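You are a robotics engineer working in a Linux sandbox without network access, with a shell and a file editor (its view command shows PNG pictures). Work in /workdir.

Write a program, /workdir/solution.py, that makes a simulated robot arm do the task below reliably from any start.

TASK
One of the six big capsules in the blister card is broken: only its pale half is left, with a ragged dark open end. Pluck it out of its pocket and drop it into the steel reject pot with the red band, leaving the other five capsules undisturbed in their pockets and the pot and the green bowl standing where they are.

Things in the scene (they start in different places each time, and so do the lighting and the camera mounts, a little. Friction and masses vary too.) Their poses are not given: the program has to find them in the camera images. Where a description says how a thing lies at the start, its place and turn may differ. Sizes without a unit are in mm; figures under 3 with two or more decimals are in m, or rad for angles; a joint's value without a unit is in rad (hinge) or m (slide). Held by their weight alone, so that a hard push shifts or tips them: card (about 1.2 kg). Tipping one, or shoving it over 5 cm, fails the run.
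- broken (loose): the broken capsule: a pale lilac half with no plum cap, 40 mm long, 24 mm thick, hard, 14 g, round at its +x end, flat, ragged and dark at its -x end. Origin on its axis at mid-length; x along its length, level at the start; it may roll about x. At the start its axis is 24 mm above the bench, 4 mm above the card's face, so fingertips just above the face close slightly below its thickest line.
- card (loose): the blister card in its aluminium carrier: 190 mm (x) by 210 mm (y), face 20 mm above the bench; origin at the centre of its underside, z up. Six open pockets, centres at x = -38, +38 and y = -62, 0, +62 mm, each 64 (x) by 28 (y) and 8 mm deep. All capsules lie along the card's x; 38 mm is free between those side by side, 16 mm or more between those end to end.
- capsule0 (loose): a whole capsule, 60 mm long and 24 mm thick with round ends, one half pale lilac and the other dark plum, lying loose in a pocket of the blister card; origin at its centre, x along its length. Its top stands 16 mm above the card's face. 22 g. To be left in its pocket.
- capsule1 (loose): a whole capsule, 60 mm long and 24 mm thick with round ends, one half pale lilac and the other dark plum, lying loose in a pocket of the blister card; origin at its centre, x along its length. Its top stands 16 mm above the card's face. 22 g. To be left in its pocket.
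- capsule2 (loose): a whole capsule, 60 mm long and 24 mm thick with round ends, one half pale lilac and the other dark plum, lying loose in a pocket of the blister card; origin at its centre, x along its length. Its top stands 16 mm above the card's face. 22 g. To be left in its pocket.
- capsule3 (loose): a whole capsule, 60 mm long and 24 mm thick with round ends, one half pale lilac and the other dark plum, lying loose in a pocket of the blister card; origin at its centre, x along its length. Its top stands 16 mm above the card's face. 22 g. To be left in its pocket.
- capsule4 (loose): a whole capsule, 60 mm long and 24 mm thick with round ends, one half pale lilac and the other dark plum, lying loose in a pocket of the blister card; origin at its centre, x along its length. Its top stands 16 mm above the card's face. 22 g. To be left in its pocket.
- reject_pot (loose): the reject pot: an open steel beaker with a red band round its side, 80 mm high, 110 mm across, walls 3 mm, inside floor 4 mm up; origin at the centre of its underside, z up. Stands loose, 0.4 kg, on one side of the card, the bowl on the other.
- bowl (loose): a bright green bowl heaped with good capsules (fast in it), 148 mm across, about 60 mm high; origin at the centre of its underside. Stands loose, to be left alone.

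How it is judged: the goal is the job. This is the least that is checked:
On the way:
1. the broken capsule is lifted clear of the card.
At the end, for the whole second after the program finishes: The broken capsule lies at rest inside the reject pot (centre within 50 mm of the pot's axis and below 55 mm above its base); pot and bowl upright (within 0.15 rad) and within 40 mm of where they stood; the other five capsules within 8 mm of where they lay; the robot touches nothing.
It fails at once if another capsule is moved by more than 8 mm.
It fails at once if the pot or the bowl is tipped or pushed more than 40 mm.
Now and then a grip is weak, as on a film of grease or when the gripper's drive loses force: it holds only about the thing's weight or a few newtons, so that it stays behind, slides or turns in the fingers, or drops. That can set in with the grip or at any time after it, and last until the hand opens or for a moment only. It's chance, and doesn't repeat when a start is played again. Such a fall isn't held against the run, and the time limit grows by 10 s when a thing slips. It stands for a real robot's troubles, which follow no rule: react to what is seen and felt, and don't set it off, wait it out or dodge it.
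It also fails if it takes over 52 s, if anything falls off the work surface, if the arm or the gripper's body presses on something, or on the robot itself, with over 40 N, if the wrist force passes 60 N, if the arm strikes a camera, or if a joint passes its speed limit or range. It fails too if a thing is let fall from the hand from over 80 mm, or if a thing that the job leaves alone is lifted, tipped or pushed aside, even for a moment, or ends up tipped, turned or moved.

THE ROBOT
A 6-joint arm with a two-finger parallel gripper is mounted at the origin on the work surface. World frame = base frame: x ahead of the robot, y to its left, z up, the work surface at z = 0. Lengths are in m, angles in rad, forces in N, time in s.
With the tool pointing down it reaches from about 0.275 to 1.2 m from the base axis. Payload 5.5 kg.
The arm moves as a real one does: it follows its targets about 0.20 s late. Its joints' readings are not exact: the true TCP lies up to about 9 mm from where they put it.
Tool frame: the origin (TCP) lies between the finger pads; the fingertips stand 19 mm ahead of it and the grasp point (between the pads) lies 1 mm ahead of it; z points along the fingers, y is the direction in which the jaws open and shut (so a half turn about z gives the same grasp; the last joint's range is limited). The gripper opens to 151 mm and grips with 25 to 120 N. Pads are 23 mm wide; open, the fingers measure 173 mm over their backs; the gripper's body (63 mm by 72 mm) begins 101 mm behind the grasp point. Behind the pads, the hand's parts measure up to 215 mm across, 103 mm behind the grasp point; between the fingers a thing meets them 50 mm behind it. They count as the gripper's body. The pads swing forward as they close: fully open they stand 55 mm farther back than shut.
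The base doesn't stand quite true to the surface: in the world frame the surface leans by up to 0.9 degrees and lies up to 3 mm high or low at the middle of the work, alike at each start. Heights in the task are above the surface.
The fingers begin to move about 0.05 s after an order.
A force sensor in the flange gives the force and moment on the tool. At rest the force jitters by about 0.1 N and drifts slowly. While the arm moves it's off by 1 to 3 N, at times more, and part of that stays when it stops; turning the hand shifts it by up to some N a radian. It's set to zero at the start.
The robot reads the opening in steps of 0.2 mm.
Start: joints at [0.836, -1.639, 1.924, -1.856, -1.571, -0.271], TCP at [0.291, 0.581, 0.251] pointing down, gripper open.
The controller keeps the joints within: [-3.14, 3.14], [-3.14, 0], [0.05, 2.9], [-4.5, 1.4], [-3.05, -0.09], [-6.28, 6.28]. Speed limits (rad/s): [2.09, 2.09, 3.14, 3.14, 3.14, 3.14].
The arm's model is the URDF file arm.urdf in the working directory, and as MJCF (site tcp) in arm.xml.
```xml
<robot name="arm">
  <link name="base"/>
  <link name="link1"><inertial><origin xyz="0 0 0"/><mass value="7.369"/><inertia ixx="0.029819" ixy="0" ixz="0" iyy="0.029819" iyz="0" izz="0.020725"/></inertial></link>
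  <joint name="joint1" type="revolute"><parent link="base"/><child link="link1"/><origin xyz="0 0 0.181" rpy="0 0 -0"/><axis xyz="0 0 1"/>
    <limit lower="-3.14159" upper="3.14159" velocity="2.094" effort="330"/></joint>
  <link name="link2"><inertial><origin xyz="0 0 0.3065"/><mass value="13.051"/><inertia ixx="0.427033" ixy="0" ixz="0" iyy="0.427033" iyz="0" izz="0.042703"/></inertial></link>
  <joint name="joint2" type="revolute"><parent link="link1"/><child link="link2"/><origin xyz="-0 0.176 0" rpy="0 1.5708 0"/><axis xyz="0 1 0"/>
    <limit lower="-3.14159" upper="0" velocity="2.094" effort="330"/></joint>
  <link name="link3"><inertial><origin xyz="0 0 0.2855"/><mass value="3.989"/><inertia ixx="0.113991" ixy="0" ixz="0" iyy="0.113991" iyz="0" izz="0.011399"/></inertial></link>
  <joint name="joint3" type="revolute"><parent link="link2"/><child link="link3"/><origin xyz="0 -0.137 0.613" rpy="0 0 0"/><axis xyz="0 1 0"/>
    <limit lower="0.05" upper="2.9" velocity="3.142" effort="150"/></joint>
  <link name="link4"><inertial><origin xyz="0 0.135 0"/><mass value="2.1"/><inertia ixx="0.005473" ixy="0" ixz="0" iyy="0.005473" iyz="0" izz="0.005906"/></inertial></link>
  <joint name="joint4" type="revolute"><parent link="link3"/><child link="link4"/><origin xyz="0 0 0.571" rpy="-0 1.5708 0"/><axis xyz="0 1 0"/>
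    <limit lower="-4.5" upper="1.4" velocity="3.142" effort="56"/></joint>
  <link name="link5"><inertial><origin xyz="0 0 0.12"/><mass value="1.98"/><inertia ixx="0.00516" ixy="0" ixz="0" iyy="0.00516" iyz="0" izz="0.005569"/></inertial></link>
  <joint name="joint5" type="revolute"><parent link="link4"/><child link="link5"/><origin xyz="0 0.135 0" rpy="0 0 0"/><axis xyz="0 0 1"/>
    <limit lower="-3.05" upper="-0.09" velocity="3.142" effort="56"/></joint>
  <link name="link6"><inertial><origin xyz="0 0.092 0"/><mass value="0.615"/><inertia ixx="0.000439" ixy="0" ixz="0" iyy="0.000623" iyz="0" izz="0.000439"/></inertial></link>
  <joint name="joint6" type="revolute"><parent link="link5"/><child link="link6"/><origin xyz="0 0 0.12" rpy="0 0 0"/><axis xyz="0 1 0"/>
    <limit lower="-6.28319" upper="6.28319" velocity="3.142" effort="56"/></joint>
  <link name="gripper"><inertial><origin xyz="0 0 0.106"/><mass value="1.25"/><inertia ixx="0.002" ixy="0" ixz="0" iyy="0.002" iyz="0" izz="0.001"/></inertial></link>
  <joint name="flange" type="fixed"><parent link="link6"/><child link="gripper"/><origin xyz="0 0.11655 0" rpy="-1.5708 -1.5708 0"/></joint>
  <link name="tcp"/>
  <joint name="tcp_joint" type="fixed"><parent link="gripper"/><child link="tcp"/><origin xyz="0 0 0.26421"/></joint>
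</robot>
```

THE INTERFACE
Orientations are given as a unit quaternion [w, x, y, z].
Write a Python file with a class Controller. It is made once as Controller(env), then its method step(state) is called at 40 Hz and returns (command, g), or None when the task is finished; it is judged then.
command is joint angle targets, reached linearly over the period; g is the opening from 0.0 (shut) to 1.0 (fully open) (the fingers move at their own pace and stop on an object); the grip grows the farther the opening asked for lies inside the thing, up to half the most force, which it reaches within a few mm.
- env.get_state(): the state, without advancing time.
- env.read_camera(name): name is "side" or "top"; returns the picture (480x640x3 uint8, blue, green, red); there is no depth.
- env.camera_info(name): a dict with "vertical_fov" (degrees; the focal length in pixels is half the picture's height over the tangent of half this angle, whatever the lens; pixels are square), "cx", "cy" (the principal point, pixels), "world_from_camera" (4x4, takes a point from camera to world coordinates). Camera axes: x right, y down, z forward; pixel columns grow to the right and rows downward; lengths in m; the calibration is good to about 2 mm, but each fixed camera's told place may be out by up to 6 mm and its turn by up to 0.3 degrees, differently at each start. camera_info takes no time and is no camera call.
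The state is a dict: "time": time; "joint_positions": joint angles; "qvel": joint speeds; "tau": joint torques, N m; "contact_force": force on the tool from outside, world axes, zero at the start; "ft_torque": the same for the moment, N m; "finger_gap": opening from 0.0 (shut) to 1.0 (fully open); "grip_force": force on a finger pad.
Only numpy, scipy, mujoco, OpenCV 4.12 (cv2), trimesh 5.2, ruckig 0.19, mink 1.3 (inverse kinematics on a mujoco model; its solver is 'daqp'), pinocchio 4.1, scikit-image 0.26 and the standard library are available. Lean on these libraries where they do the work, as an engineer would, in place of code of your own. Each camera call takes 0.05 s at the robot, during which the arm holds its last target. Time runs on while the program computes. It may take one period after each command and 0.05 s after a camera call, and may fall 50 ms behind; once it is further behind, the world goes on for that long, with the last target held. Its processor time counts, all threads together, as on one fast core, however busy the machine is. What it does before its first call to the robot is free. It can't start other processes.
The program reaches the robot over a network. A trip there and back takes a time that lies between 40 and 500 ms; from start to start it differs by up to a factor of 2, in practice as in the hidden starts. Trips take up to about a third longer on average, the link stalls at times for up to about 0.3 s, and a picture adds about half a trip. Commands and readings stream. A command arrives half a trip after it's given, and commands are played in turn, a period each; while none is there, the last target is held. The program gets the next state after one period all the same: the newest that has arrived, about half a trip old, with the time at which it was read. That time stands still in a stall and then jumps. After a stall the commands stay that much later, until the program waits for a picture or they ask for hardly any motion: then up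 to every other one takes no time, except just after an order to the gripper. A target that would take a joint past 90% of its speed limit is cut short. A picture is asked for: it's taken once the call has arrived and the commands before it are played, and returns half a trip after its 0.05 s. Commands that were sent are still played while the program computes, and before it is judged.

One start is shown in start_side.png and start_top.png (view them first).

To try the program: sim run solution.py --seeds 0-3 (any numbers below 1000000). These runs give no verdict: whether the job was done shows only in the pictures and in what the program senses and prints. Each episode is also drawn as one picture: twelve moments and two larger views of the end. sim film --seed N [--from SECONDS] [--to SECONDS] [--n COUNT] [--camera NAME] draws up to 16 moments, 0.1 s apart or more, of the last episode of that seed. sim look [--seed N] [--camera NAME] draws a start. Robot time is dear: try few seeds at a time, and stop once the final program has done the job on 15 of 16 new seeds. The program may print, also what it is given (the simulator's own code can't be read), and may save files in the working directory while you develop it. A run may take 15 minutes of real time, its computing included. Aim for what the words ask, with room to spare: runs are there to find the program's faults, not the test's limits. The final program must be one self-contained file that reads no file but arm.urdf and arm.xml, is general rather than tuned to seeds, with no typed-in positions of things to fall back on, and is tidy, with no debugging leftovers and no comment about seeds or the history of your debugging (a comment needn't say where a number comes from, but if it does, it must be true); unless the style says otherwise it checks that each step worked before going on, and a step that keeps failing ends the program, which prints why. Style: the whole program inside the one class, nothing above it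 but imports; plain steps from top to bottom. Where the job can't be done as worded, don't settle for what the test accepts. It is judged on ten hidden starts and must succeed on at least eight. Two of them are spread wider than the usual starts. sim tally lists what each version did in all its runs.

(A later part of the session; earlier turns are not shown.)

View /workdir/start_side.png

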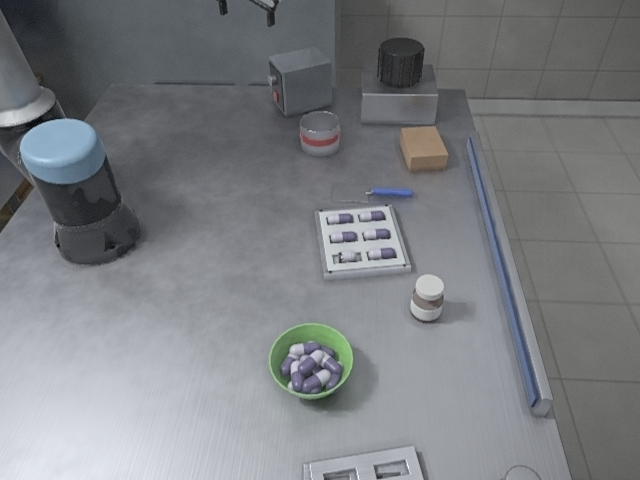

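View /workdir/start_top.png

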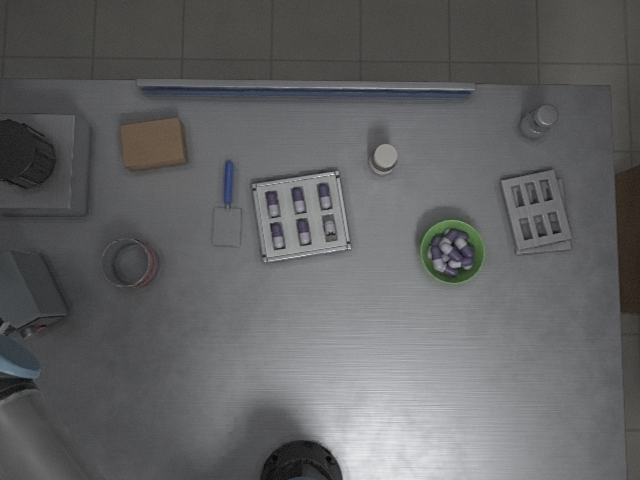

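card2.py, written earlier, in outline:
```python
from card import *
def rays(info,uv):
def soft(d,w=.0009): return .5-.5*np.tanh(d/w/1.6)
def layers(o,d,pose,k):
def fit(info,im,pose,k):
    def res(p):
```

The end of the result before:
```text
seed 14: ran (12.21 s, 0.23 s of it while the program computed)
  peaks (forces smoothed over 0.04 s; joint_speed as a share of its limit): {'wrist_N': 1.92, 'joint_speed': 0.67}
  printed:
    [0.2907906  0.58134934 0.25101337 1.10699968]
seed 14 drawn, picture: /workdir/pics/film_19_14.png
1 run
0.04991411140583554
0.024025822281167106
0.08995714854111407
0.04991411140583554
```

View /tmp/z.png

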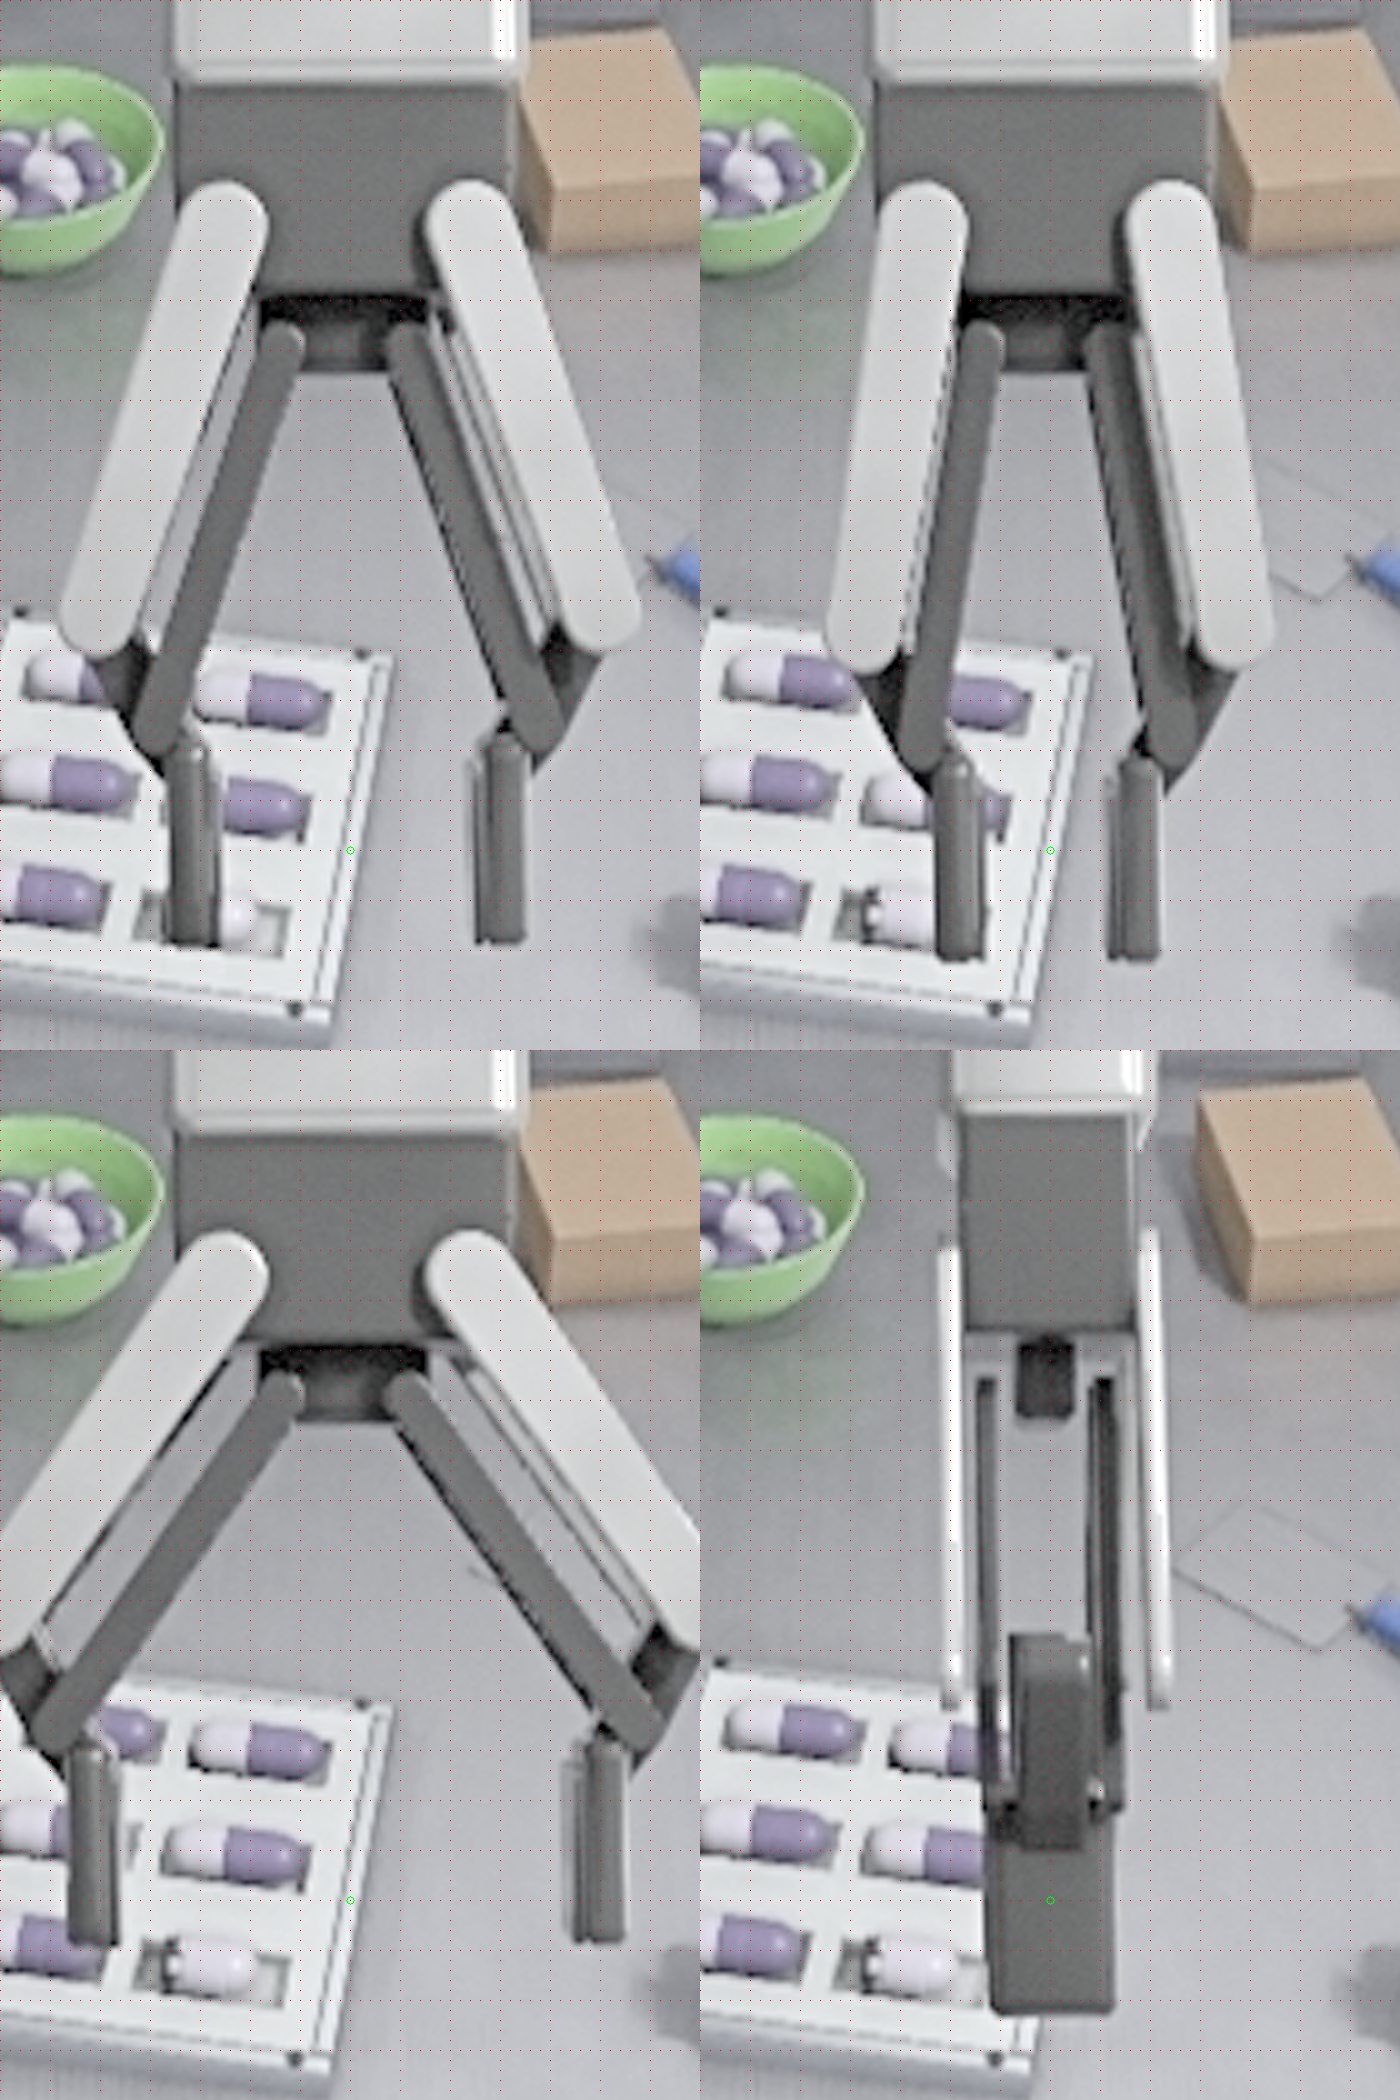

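```bash
cd /workdir; cat > hand.py <<'E'
from card2 import *
import glob
def parts(gap):
    h=gap/2*1000; tip=19-(80-np.sqrt(80**2-h*h)); P=[]
    def prism(x0,x1,yz,w): P.append((np.array([(x,y,z) for x in(x0,x1) for y,z in yz])/1000,w))
    def bar(a,b,r): return [(p[0]+r*np.cos(t),p[1]+r*np.sin(t)) for p in(a,b) for t in np.arange(8)*np.pi/4]
    # z up from TCP
    for s in(-1,1):
        prism(-11.5,11.5,[(s*(h+y),z-tip) for y in(0,11) for z in(0,38)],3)
        prism(-7,7,[(s*(h+y),z-tip) for y,z in((11,33),(26,57),(17,62),(3,42))],1)
        for t in(-1,1):
            prism(t*10,t*14,bar((s*(h+13),42-tip),(s*13,103),4),1)
            prism(t*18.5,t*22,bar((s*(h+24),65-tip),(s*24,126),8),.5)
    prism(-17,17,[(y,z) for y in(-33,33) for z in(111,152)],.5)
    prism(-18,18,[(y,z) for y in(-34,34) for z in(152,200)],.3)
    return P
def locate(info,im,bg,tcp,gap,dbg=None):
    o=np.array(info['world_from_camera'])[:3,3]; n=tcp[:3]-o; L=np.linalg.norm(n); n/=L
    u=np.cross(n,[0,0,1.]);u/=np.linalg.norm(u);v=np.cross(n,u)
    st=.0007;N=36;W=100;top=230;bot=70
    lab=np.zeros((top+bot,2*W),'u1');P=[(tcp[:3]+p@rot(tcp[3]).T-o,w) for p,w in parts(gap)]
    P.sort(key=lambda a:-np.linalg.norm(a[0].mean(0)[:2]))
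    for i,(p,w) in enumerate(P):
        uv=np.c_[p@u,p@v]*L/(p@n)[:,None]/st+[W,top]
        cv2.fillConvexPoly(lab,cv2.convexHull(np.round(uv*16).astype('i4')),i+1,shift=4)
    a,b=np.meshgrid(np.arange(-W-N,W+N)*st,np.arange(-top-N,bot+N)*st)
    uv=proj(info,tcp[:3]+a[...,None]*u+b[...,None]*v)
    I,B=[np.sqrt(samp(x.astype('f4'),uv)) for x in(im,bg)]
    B*=np.median(I/(B+1e-3))
    D=((I-B)**2-I*I).sum(2);S=0;base=0
    for i,(p,w) in enumerate(P):
        M=(lab==i+1).astype('f4')
        if M.sum()<20: continue
        S=S+w*(cv2.matchTemplate(D,M,cv2.TM_CCORR)+sum(cv2.matchTemplate(I[...,c],M,cv2.TM_CCORR)**2 for c in range(3))/M.sum())
        base=base+w*cv2.matchTemplate(((I-B)**2).sum(2),M,cv2.TM_CCORR)
    i,j=np.unravel_index(S.argmax(),S.shape)
    if dbg is not None:
        A=np.clip(samp(im,uv,cv2.INTER_CUBIC)*1.3,0,255).astype('u1')[i:i+top+bot,j:j+2*W];A=cv2.resize(A,None,fx=2,fy=2)
        l=cv2.resize(lab,None,fx=2,fy=2,interpolation=0);e=(l!=np.roll(l,1,0))|(l!=np.roll(l,1,1));A[e]=A[e]*.5+[0,110,120];dbg.append(A)
    return (j-N)*st*u+(i-N)*st*v,n,S[i,j]/base[i,j],((j-N)*st*1e3,(i-N)*st*1e3)
if __name__=='__main__':
  np.set_printoptions(precision=2,suppress=True);out=[]
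  for f in sorted(glob.glob('data/e_*.pkl')):
    info,card,log,pics=pickle.load(open(f,'rb'));t,sd,k,*_=card
    for tag,im,tcp,gap in pics[1:]:
        t0=time.process_time();off,n,q,uv=locate(info['side'],im['side'],pics[0][1]['side'],tcp,gap,out)
        zt=[l for l in log if l['tag']=='down'][-1]['tcp'][2]; dz=.02+.015-zt
        off=off+n*(dz-off[2])/n[2]
        e=(tcp[:3]+off-[sd[0],sd[1],0])@rot(sd[2]);print(tag,np.array(uv),round(q,2),off*1e3,(e[:2]-POCK[k])*1e3,time.process_time()-t0)
  cv2.imwrite('/tmp/z.png',tile(out,3))
E
python hand.py
```

View /tmp/z.png

```text
hover [-6.3 -1.4] 0.92 [-7.22  3.95 -2.46] [-8.39 13.14] 1.112585284
low [ -6.3 -14. ] 0.89 [-11.03  23.02  -2.46] [-7.82 32.58] 1.0755454120000003
closed [-6.3 -5.6] 0.89 [-8.46 10.19 -2.46] [-8.2 19.5] 1.0882065189999999
hover [-7.7 -2.1] 0.84 [-7.06  5.08 -1.25] [-11.07   2.98] 1.1054059040000004
low [-7.7 -0.7] 0.85 [-7.34  3.12 -1.25] [-10.14   1.23] 0.9817662629999999
closed [-8.4 -2.1] 0.78 [-7.77  5.07 -1.25] [-11.56   2.58] 1.0732822970000004
```

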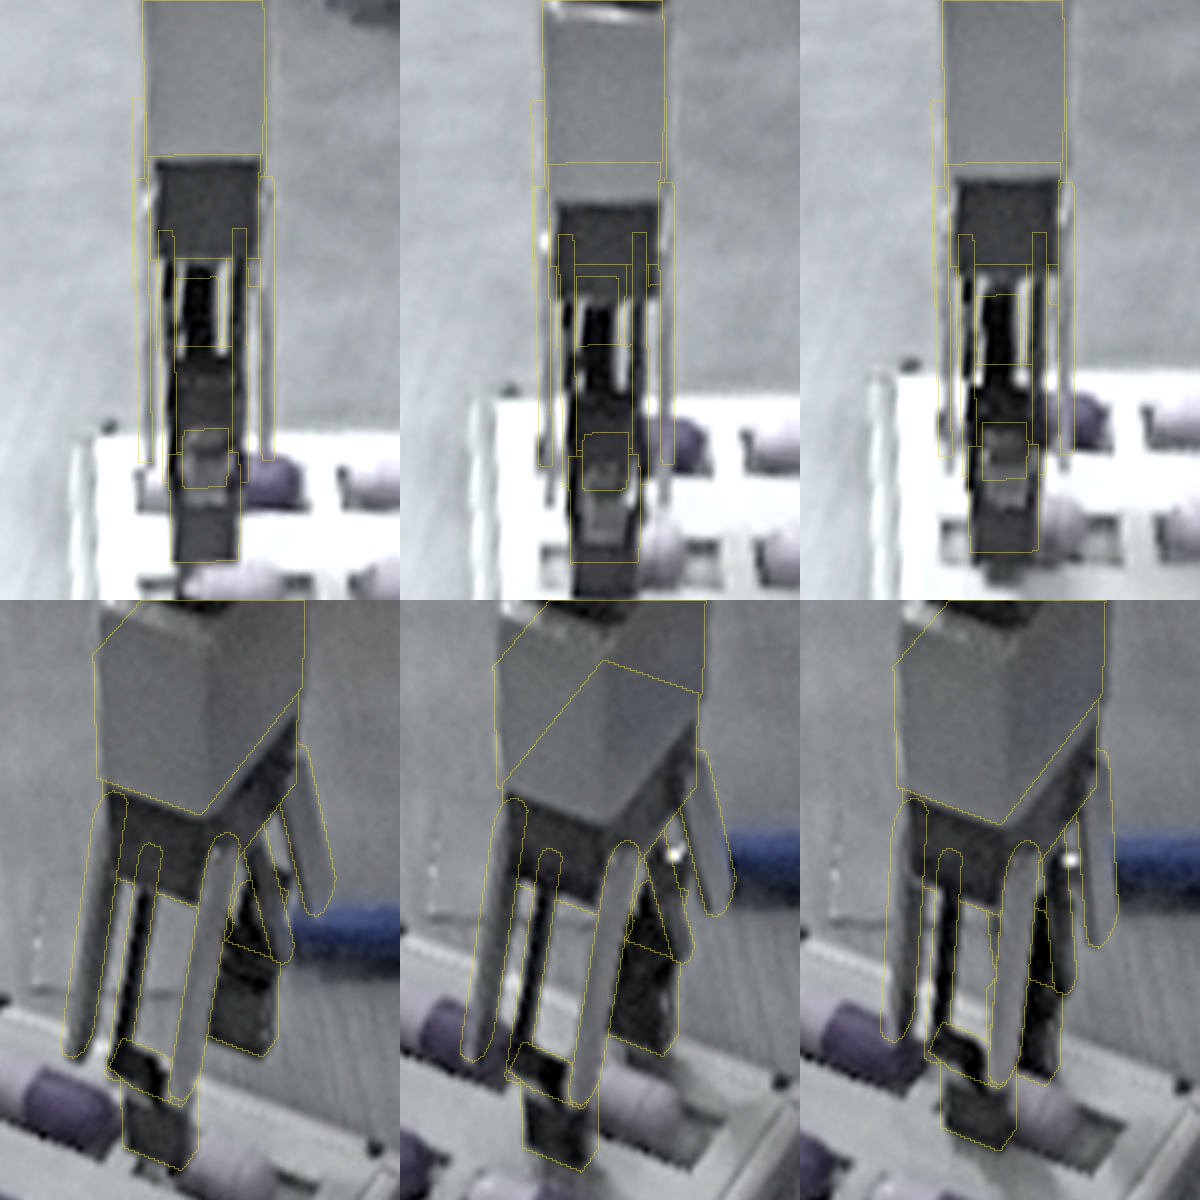

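```bash
cd /workdir; cat > hand.py <<'E'
from card2 import *
import glob
def parts(gap):
    h=gap/2*1000; tip=19-(80-np.sqrt(80**2-h*h)); P=[]
    def prism(x0,x1,yz,w): P.append((np.array([(x,y,z) for x in(x0,x1) for y,z in yz])/1000,w))
    def bar(a,b,r): return [(p[0]+r*np.cos(t),p[1]+r*np.sin(t)) for p in(a,b) for t in np.arange(8)*np.pi/4]
    for s in(-1,1):
        prism(-11.5,11.5,[(s*(h+y),z-tip) for y in(0,11) for z in(0,38)],2+s)
        prism(-7,7,[(s*(h+y),z-tip) for y,z in((11,33),(26,57),(17,62),(3,42))],3+s)
        for t in(-1,1):
            prism(t*10,t*14,bar((s*(h+13),42-tip),(s*13,103),4),5)
            prism(t*18.5,t*22,bar((s*(h+24),65-tip),(s*24,126),8),7+t)
    prism(-6,6,[(y,z) for y in(-17,17) for z in(96,111)],5)
    prism(-17,17,[(y,z) for y in(-33,33) for z in(111,152)],7)
    prism(-18,18,[(y,z) for y in(-34,34) for z in(152,220)],9)
    return P
def locate(info,im,bg,tcp,gap,dbg=None,top=170):
    o=np.array(info['world_from_camera'])[:3,3]; n=tcp[:3]-o; L=np.linalg.norm(n); n/=L
    u=np.cross(n,[0,0,1.]);u/=np.linalg.norm(u);v=np.cross(n,u)
    st=.0007;N=36;W=100;bot=70
    lab=np.zeros((top+bot,2*W),'u1');P=[(tcp[:3]+p@rot(tcp[3]).T-o,w) for p,w in parts(gap)]
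    P.sort(key=lambda a:-np.linalg.norm(a[0].mean(0)))
    for i,(p,w) in enumerate(P):
        uv=np.c_[p@u,p@v]*L/(p@n)[:,None]/st+[W,top]
        cv2.fillConvexPoly(lab,cv2.convexHull(np.round(uv*16).astype('i4')),w,shift=4)
    a,b=np.meshgrid(np.arange(-W-N,W+N)*st,np.arange(-top-N,bot+N)*st)
    uv=proj(info,tcp[:3]+a[...,None]*u+b[...,None]*v)
    I,B=[np.sqrt(samp(x.astype('f4').mean(2),uv)) for x in(im,bg)]
    B*=np.median(I/(B+1e-3))
    D=(I-B)**2
    cost=cv2.matchTemplate(D,(lab==0).astype('f4'),cv2.TM_CCORR)+cv2.matchTemplate(I*I,(lab>0).astype('f4'),cv2.TM_CCORR)
    for w in np.unique(lab)[1:]:
        M=(lab==w).astype('f4')
        cost-=cv2.matchTemplate(I,M,cv2.TM_CCORR)**2/M.sum()
    i,j=np.unravel_index(cost.argmin(),cost.shape)
    if dbg is not None:
        A=np.clip(samp(im,uv,cv2.INTER_CUBIC)*1.3,0,255).astype('u1')[i:i+top+bot,j:j+2*W];A=cv2.resize(A,None,fx=2,fy=2)
        l=cv2.resize(lab,None,fx=2,fy=2,interpolation=0);e=(l!=np.roll(l,1,0))|(l!=np.roll(l,1,1));A[e]=A[e]*.5+[0,110,120];dbg.append(A)
    return (j-N)*st*u+(i-N)*st*v,n,cost[i,j]/np.median(cost),((j-N)*st*1e3,(i-N)*st*1e3)
if __name__=='__main__':
  np.set_printoptions(precision=2,suppress=True);out=[]
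  for f in sorted(glob.glob('data/e_*.pkl')):
    info,card,log,pics=pickle.load(open(f,'rb'));t,sd,k,*_=card
    for tag,im,tcp,gap in pics[1:]:
      for top in (60,120,200):
        t0=time.process_time();off,n,q,uv=locate(info['side'],im['side'],pics[0][1]['side'],tcp,gap,out if top==200 else None,top)
        zt=[l for l in log if l['tag']=='down'][-1]['tcp'][2]; dz=.02+.015-zt
        off=off+n*(dz-off[2])/n[2]
        e=(tcp[:3]+off-[sd[0],sd[1],0])@rot(sd[2]);print(tag,top,np.array(uv),round(q,2),off*1e3,(e[:2]-POCK[k])*1e3,time.process_time()-t0)
  cv2.imwrite('/tmp/z.png',tile(out,3))
E
python hand.py
cat > pot.py <<'E'
from card2 import *
def findpot(info,im):
    c=chroma(cv2.GaussianBlur(im['side'],(0,0),.7)).astype('f4');b,r=c[...,0],c[...,2]
    red=np.clip(r-np.abs(b)*1.5,0,None); red=np.sqrt(red+.01)
    o=np.array(info['side']['world_from_camera'])[:3,3]
    def score(G):
        a0=np.arctan2(o[1]-G[...,1],o[0]-G[...,0]);S=[]
        for a in np.linspace(-1.1,1.1,9):
            P=G+.055*np.stack([np.cos(a0+a),np.sin(a0+a),0*a0],-1)
            s=[samp(red,proj(info['side'],P+[0,0,z])) for z in (.012,.034,.046,.068)]
            S.append((s[1]+s[2]-s[0]-s[3])/2)
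        S=np.array(S);return S.mean(0)-.5*S.std(0)
    G=grid(.2,1.0,-.65,.65,0,.005);S=score(G);i,j=np.unravel_index(S.argmax(),S.shape);p=G[i,j]
    second=S[np.linalg.norm(G-p,axis=2)>.06].max()
    G=grid(-.01,.01,-.01,.01,0,.001)+p;S=score(G);i,j=np.unravel_index(S.argmax(),S.shape)
    return G[i,j],S[i,j],second
if __name__=='__main__':
  out=[]
  for s in range(16):
    info,im,_=load(s);t=time.process_time();p,q,q2=findpot(info,im);print(s,p.round(3),round(q,2),round(q2,2),time.process_time()-t)
    for c in im:
        m=proj(info[c],p+[0,0,.04]).astype(int)-45;A=cv2.resize(im[c][m[1]:m[1]+90,m[0]:m[0]+90],None,fx=3,fy=3,interpolation=cv2.INTER_CUBIC)
        for z in (0,.08):
            a=np.arange(40)*np.pi/20
            for u in proj(info[c],p+np.c_[.055*np.cos(a),.055*np.sin(a),0*a+z]): cv2.circle(A,tuple(((u-m+.5)*3).astype(int).tolist()),1,(0,255,255*(z>0)))
        out.append(A)
  cv2.imwrite('/tmp/z2.png',tile(out,6))
E
python pot.py
```

View /tmp/z.png

View /tmp/z2.png

```text
hover 60 [-5.6  0.7] 0.18 [-5.87  0.8  -2.46] [-7.79  9.77] 0.10805391600000003
hover 120 [-5.6  0. ] 0.25 [-6.09  1.9  -2.46] [-7.76 10.89] 0.12906084799999995
hover 200 [-5.6  0. ] 0.22 [-6.09  1.9  -2.46] [-7.76 10.89] 0.1731022750000002
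low 60 [-5.6  1.4] 0.31 [-5.64 -0.36 -2.46] [-7.83  8.59] 0.10573715399999983
low 120 [-5.6  0. ] 0.3 [-6.07  1.78 -2.46] [-7.76 10.76] 0.12927836900000012
low 200 [-5.6  0. ] 0.27 [-6.07  1.78 -2.46] [-7.76 10.76] 0.1715649910000001
closed 60 [-5.6  3.5] 0.37 [-5.   -3.57 -2.46] [-7.92  5.31] 0.10498182199999961
closed 120 [-5.6 -3.5] 0.38 [-7.14  7.12 -2.46] [-7.6  16.21] 0.12996981499999993
closed 200 [-5.6 -1.4] 0.34 [-6.49  3.91 -2.46] [-7.7  12.94] 0.17039739500000017
hover 60 [-7.7  0. ] 0.3 [-7.46  2.23 -1.25] [-9.72  0.44] 0.10641368599999979
hover 120 [-7.  0.] 0.3 [-6.77  2.14 -1.25] [-9.1   0.77] 0.13294372899999995
hover 200 [-7.  0.] 0.28 [-6.77  2.14 -1.25] [-9.1   0.77] 0.17478807200000013
low 60 [-7.7  0.7] 0.37 [-7.6   1.26 -1.25] [-9.26 -0.42] 0.10351893200000006
low 120 [-7.7  0.7] 0.36 [-7.6   1.26 -1.25] [-9.26 -0.42] 0.14043578300000004
low 200 [-7.7  0.7] 0.35 [-7.6   1.26 -1.25] [-9.26 -0.42] 0.17324550400000005
closed 60 [-7.7  0. ] 0.42 [-7.47  2.19 -1.25] [-9.62  0.42] 0.10581997500000018
closed 120 [-7.7 -0.7] 0.39 [-7.34  3.12 -1.25] [-10.06   1.25] 0.14138392600000005
closed 200 [-7.7 -0.7] 0.37 [-7.34  3.12 -1.25] [-10.06   1.25] 0.1732054110000001
0 [0.405 0.313 0.   ] 0.42 0.06 0.10183042799999997
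1 [ 0.364 -0.232  0.   ] 0.41 0.02 0.09988125400000003
2 [0.547 0.399 0.   ] 0.39 0.03 0.09515341600000005
3 [0.652 0.265 0.   ] 0.42 0.09 0.09504645200000006
4 [ 0.496 -0.373  0.   ] 0.31 0.05 0.09661355599999988
5 [ 0.422 -0.214  0.   ] 0.44 0.11 0.09426428600000003
6 [0.493 0.439 0.   ] 0.47 0.1 0.09492655800000005
7 [ 0.438 -0.427  0.   ] 0.31 0.02 0.0974078679999999
8 [ 0.394 -0.319  0.   ] 0.35 0.03 0.09727861300000007
9 [ 0.441 -0.251  0.   ] 0.27 0.02 0.09564899799999993
10 [ 0.468 -0.321  0.   ] 0.14 0.07 0.09752243900000024
11 [ 0.413 -0.448  0.   ] 0.28 0.03 0.09716844000000036
12 [ 0.528 -0.233  0.   ] 0.36 0.02 0.09805390600000008
13 [0.468 0.326 0.   ] 0.42 0.03 0.09670588999999996
14 [ 0.464 -0.409  0.   ] 0.33 0.05 0.0945219780000004
15 [0.577 0.267 0.   ] 0.48 0.04 0.11054654700000022
```

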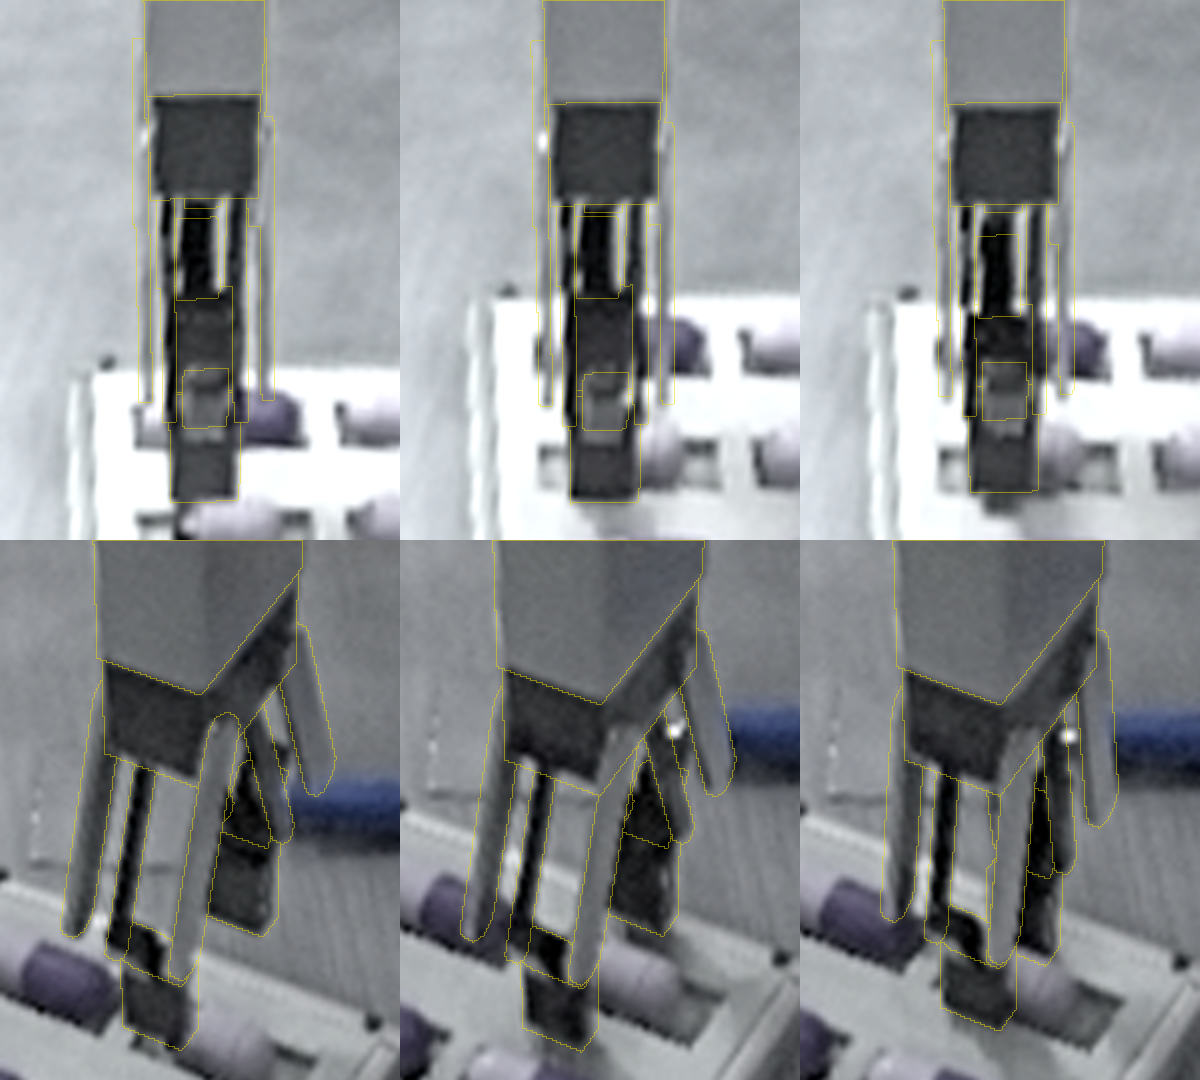

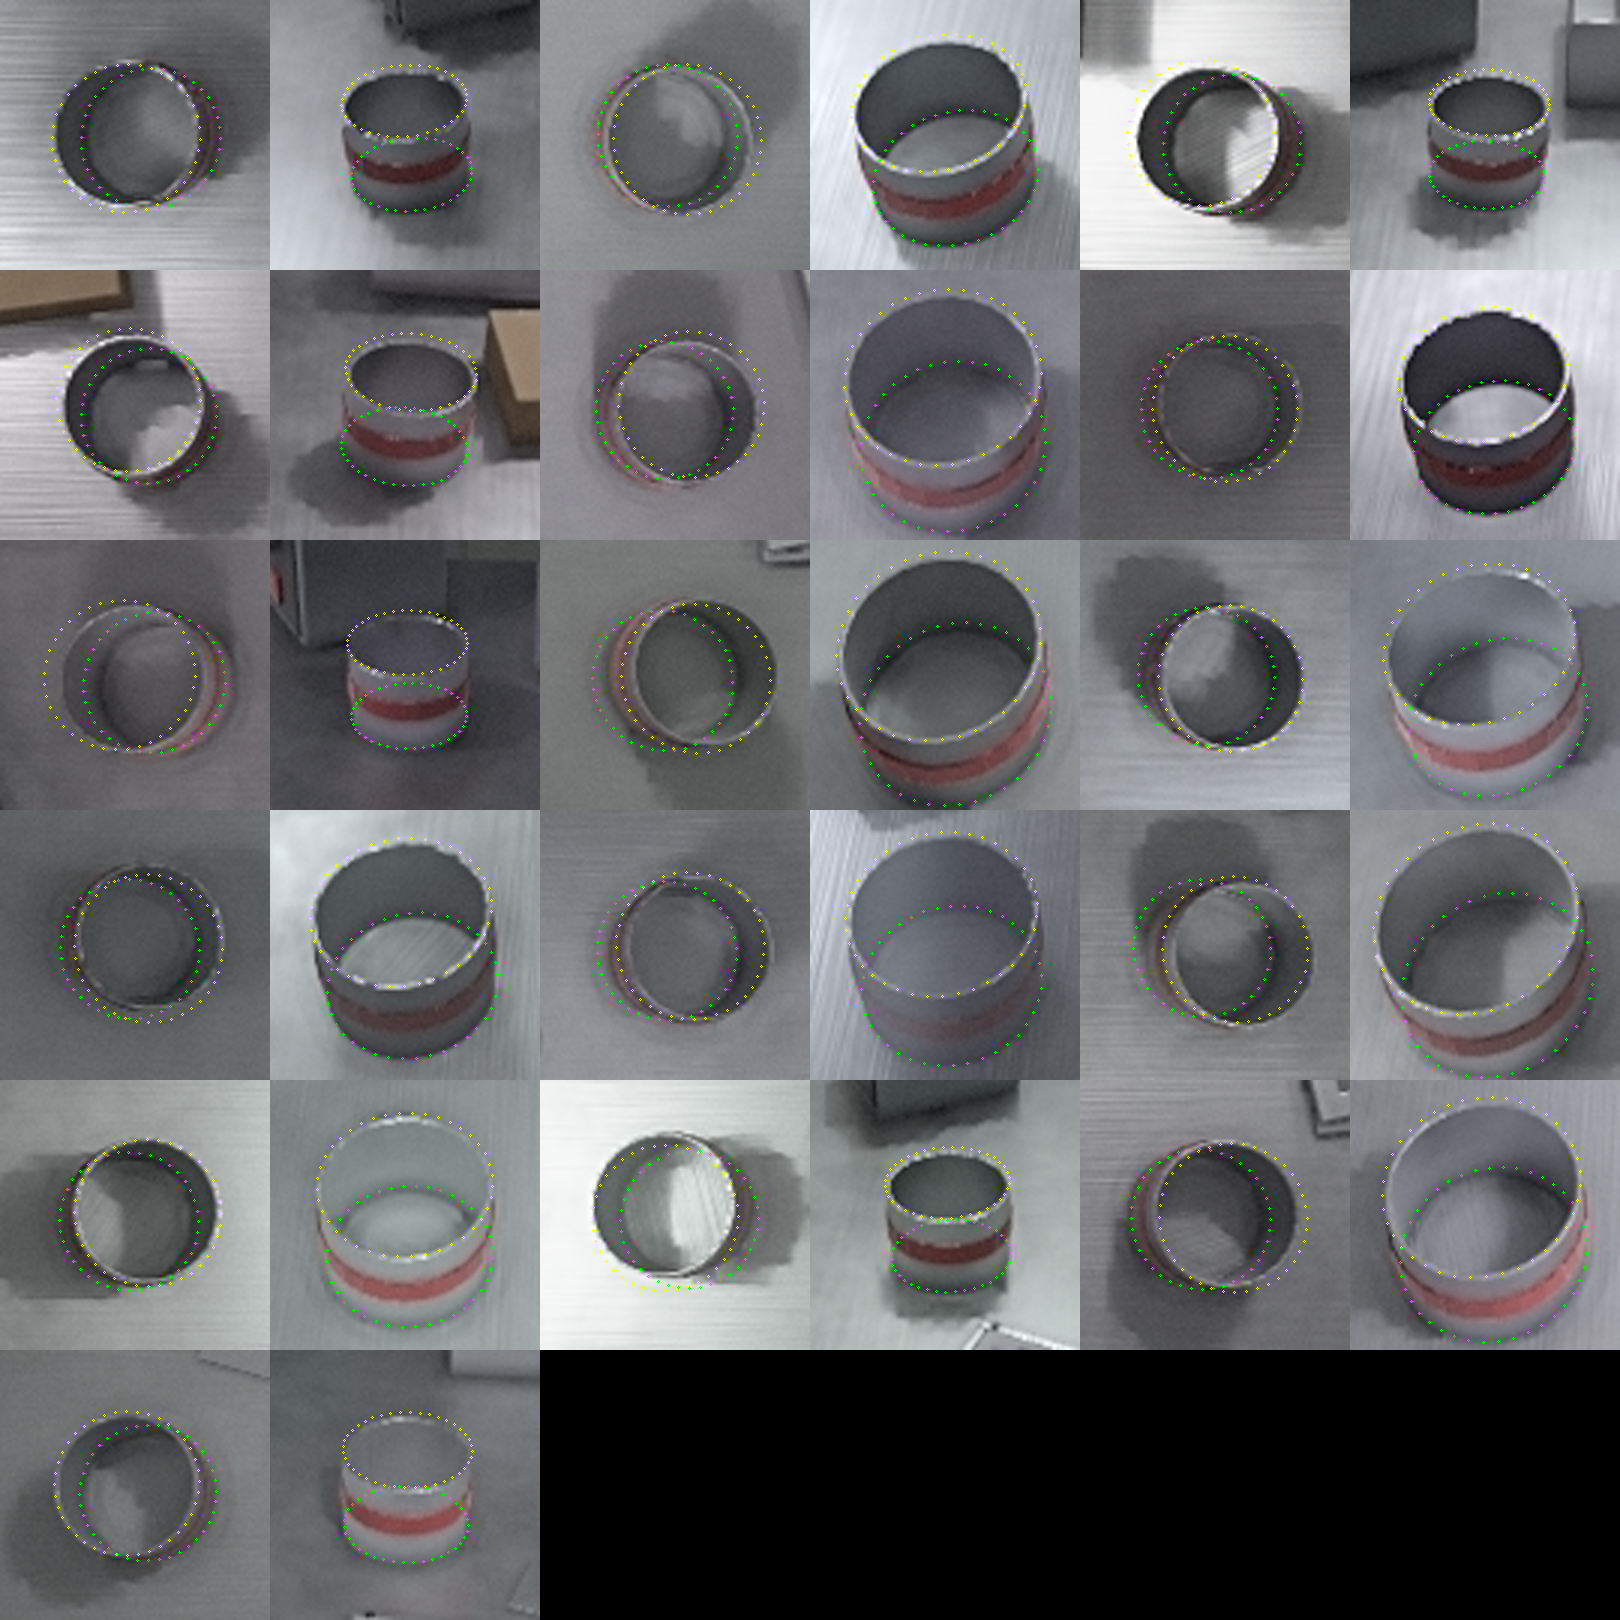

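```bash
cd /workdir; cat > pot.py <<'E'
from card2 import *
def findpot(info,im):
    st=.003;G=grid(.2,1.0,-.65,.65,0,st)
    c=chroma(cv2.GaussianBlur(im['side'],(0,0),.7)).astype('f4');b,r=c[...,0],c[...,2]
    red=np.sqrt(np.clip(r-np.abs(b)*1.5,0,None)+.01)
    V=[samp(red,proj(info['side'],G+[0,0,z])) for z in (.014,.036,.048,.07)]
    band=(V[1]+V[2]-V[0]-V[3])/2
    o=np.array(info['side']['world_from_camera'])[:3,3]
    g=cv2.GaussianBlur(np.log(samp(im['top'].astype('f4').mean(2),proj(info['top'],G+[0,0,.08]))+8),(0,0),.6)
    gx,gy=np.gradient(g)
    def ring(m,a,r): return cv2.warpAffine(m,np.array([[1,0,-r*np.sin(a)/st],[0,1,-r*np.cos(a)/st]]),m.shape[::-1])
    S=np.array([ring(band,a,.055) for a in np.arctan2(o[1],o[0]-.55)+np.linspace(-1.1,1.1,9)]);S=S.mean(0)-.5*S.std(0)
    R=0
    for a in np.arange(32)*np.pi/16:
        e=np.abs(gx*np.cos(a)+gy*np.sin(a))-np.abs(gy*np.cos(a)-gx*np.sin(a))
        R=R+np.tanh(np.maximum(ring(e,a,.052),ring(e,a,.055))/.04)/32
    T=R+2*cv2.dilate(S,np.ones((13,13)))
    i=np.unravel_index(T.argmax(),T.shape);p=G[i];far=np.linalg.norm(G-p,axis=2)
    j=np.unravel_index(np.where(far<.03,S,-1).argmax(),S.shape)
    return p,G[j],np.array([T[i],T[far>.06].max(),R[i],R[far>.06].max(),S[j]])
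if __name__=='__main__':
  out=[]
  for s in range(16):
    info,im,_=load(s);t=time.process_time();p,p2,q=findpot(info,im);t=time.process_time()-t
    tt,sd,*_=find(info,im);print(s,p.round(3),((p2-p)[:2]*1e3).round(),(((p2-p)-(sd-tt))[:2]*1e3).round(),q.round(2),round(t,2))
    for c,p in (('top',p),('side',p2)):
        m=proj(info[c],p+[0,0,.04]).astype(int)-45;A=cv2.resize(im[c][m[1]:m[1]+90,m[0]:m[0]+90],None,fx=3,fy=3,interpolation=cv2.INTER_CUBIC)
        a=np.arange(40)*np.pi/20
        for u in proj(info[c],p+np.c_[.054*np.cos(a),.054*np.sin(a),0*a+.08]): cv2.circle(A,tuple(((u-m+.5)*3).astype(int).tolist()),1,(0,255,255))
        out.append(A)
  cv2.imwrite('/tmp/z2.png',tile(out,6))
E
python pot.py
```

View /tmp/z2.png

```text
0 [0.407 0.313 0.   ] [ 0. -3.] [2. 2.] [1.82 0.87 0.99 0.87 0.42] 0.29
1 [ 0.362 -0.227  0.   ] [ 3. -6.] [-0.  7.] [1.72 0.91 0.98 0.91 0.37] 0.55
2 [0.539 0.391 0.   ] [6. 6.] [2. 6.] [1.77 0.93 1.   0.93 0.39] 0.38
3 [0.644 0.262 0.   ] [6. 0.] [ 2. -1.] [1.83 0.88 1.   0.88 0.41] 0.49
4 [ 0.491 -0.368  0.   ] [ 6. -6.] [1. 1.] [1.55 0.87 0.99 0.87 0.28] 0.47
5 [ 0.425 -0.218  0.   ] [-3.  3.] [-1.  3.] [1.67 0.9  0.89 0.9  0.39] 0.5
6 [0.491 0.427 0.   ] [3. 9.] [1. 3.] [1.9  0.87 0.98 0.87 0.46] 0.5
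7 [ 0.443 -0.434  0.   ] [-6.  6.] [-1.  4.] [1.56 0.94 0.99 0.94 0.28] 0.5
8 [ 0.392 -0.323  0.   ] [0. 3.] [-1.  8.] [1.57 0.9  0.99 0.9  0.29] 0.5
9 [ 0.452 -0.248  0.   ] [-12.  -3.] [-2.  2.] [1.4  0.87 0.92 0.87 0.24] 0.5
10 [ 0.464 -0.323  0.   ] [6. 0.] [ 2. -4.] [1.18 0.87 0.95 0.87 0.12] 0.5
11 [ 0.41  -0.449  0.   ] [3. 0.] [-3. -4.] [1.42 0.93 0.99 0.93 0.21] 0.49
12 [ 0.53  -0.233  0.   ] [-3.  0.] [3. 6.] [1.69 0.93 1.   0.93 0.35] 0.47
13 [0.479 0.328 0.   ] [-9. -6.] [-0.  2.] [1.82 0.84 1.   0.84 0.41] 0.32
14 [ 0.467 -0.401  0.   ] [-3. -9.] [-1.  1.] [1.62 0.9  0.99 0.9  0.31] 0.32
15 [0.572 0.268 0.   ] [ 3. -3.] [3. 1.] [1.9  0.81 0.97 0.81 0.46] 0.41
```

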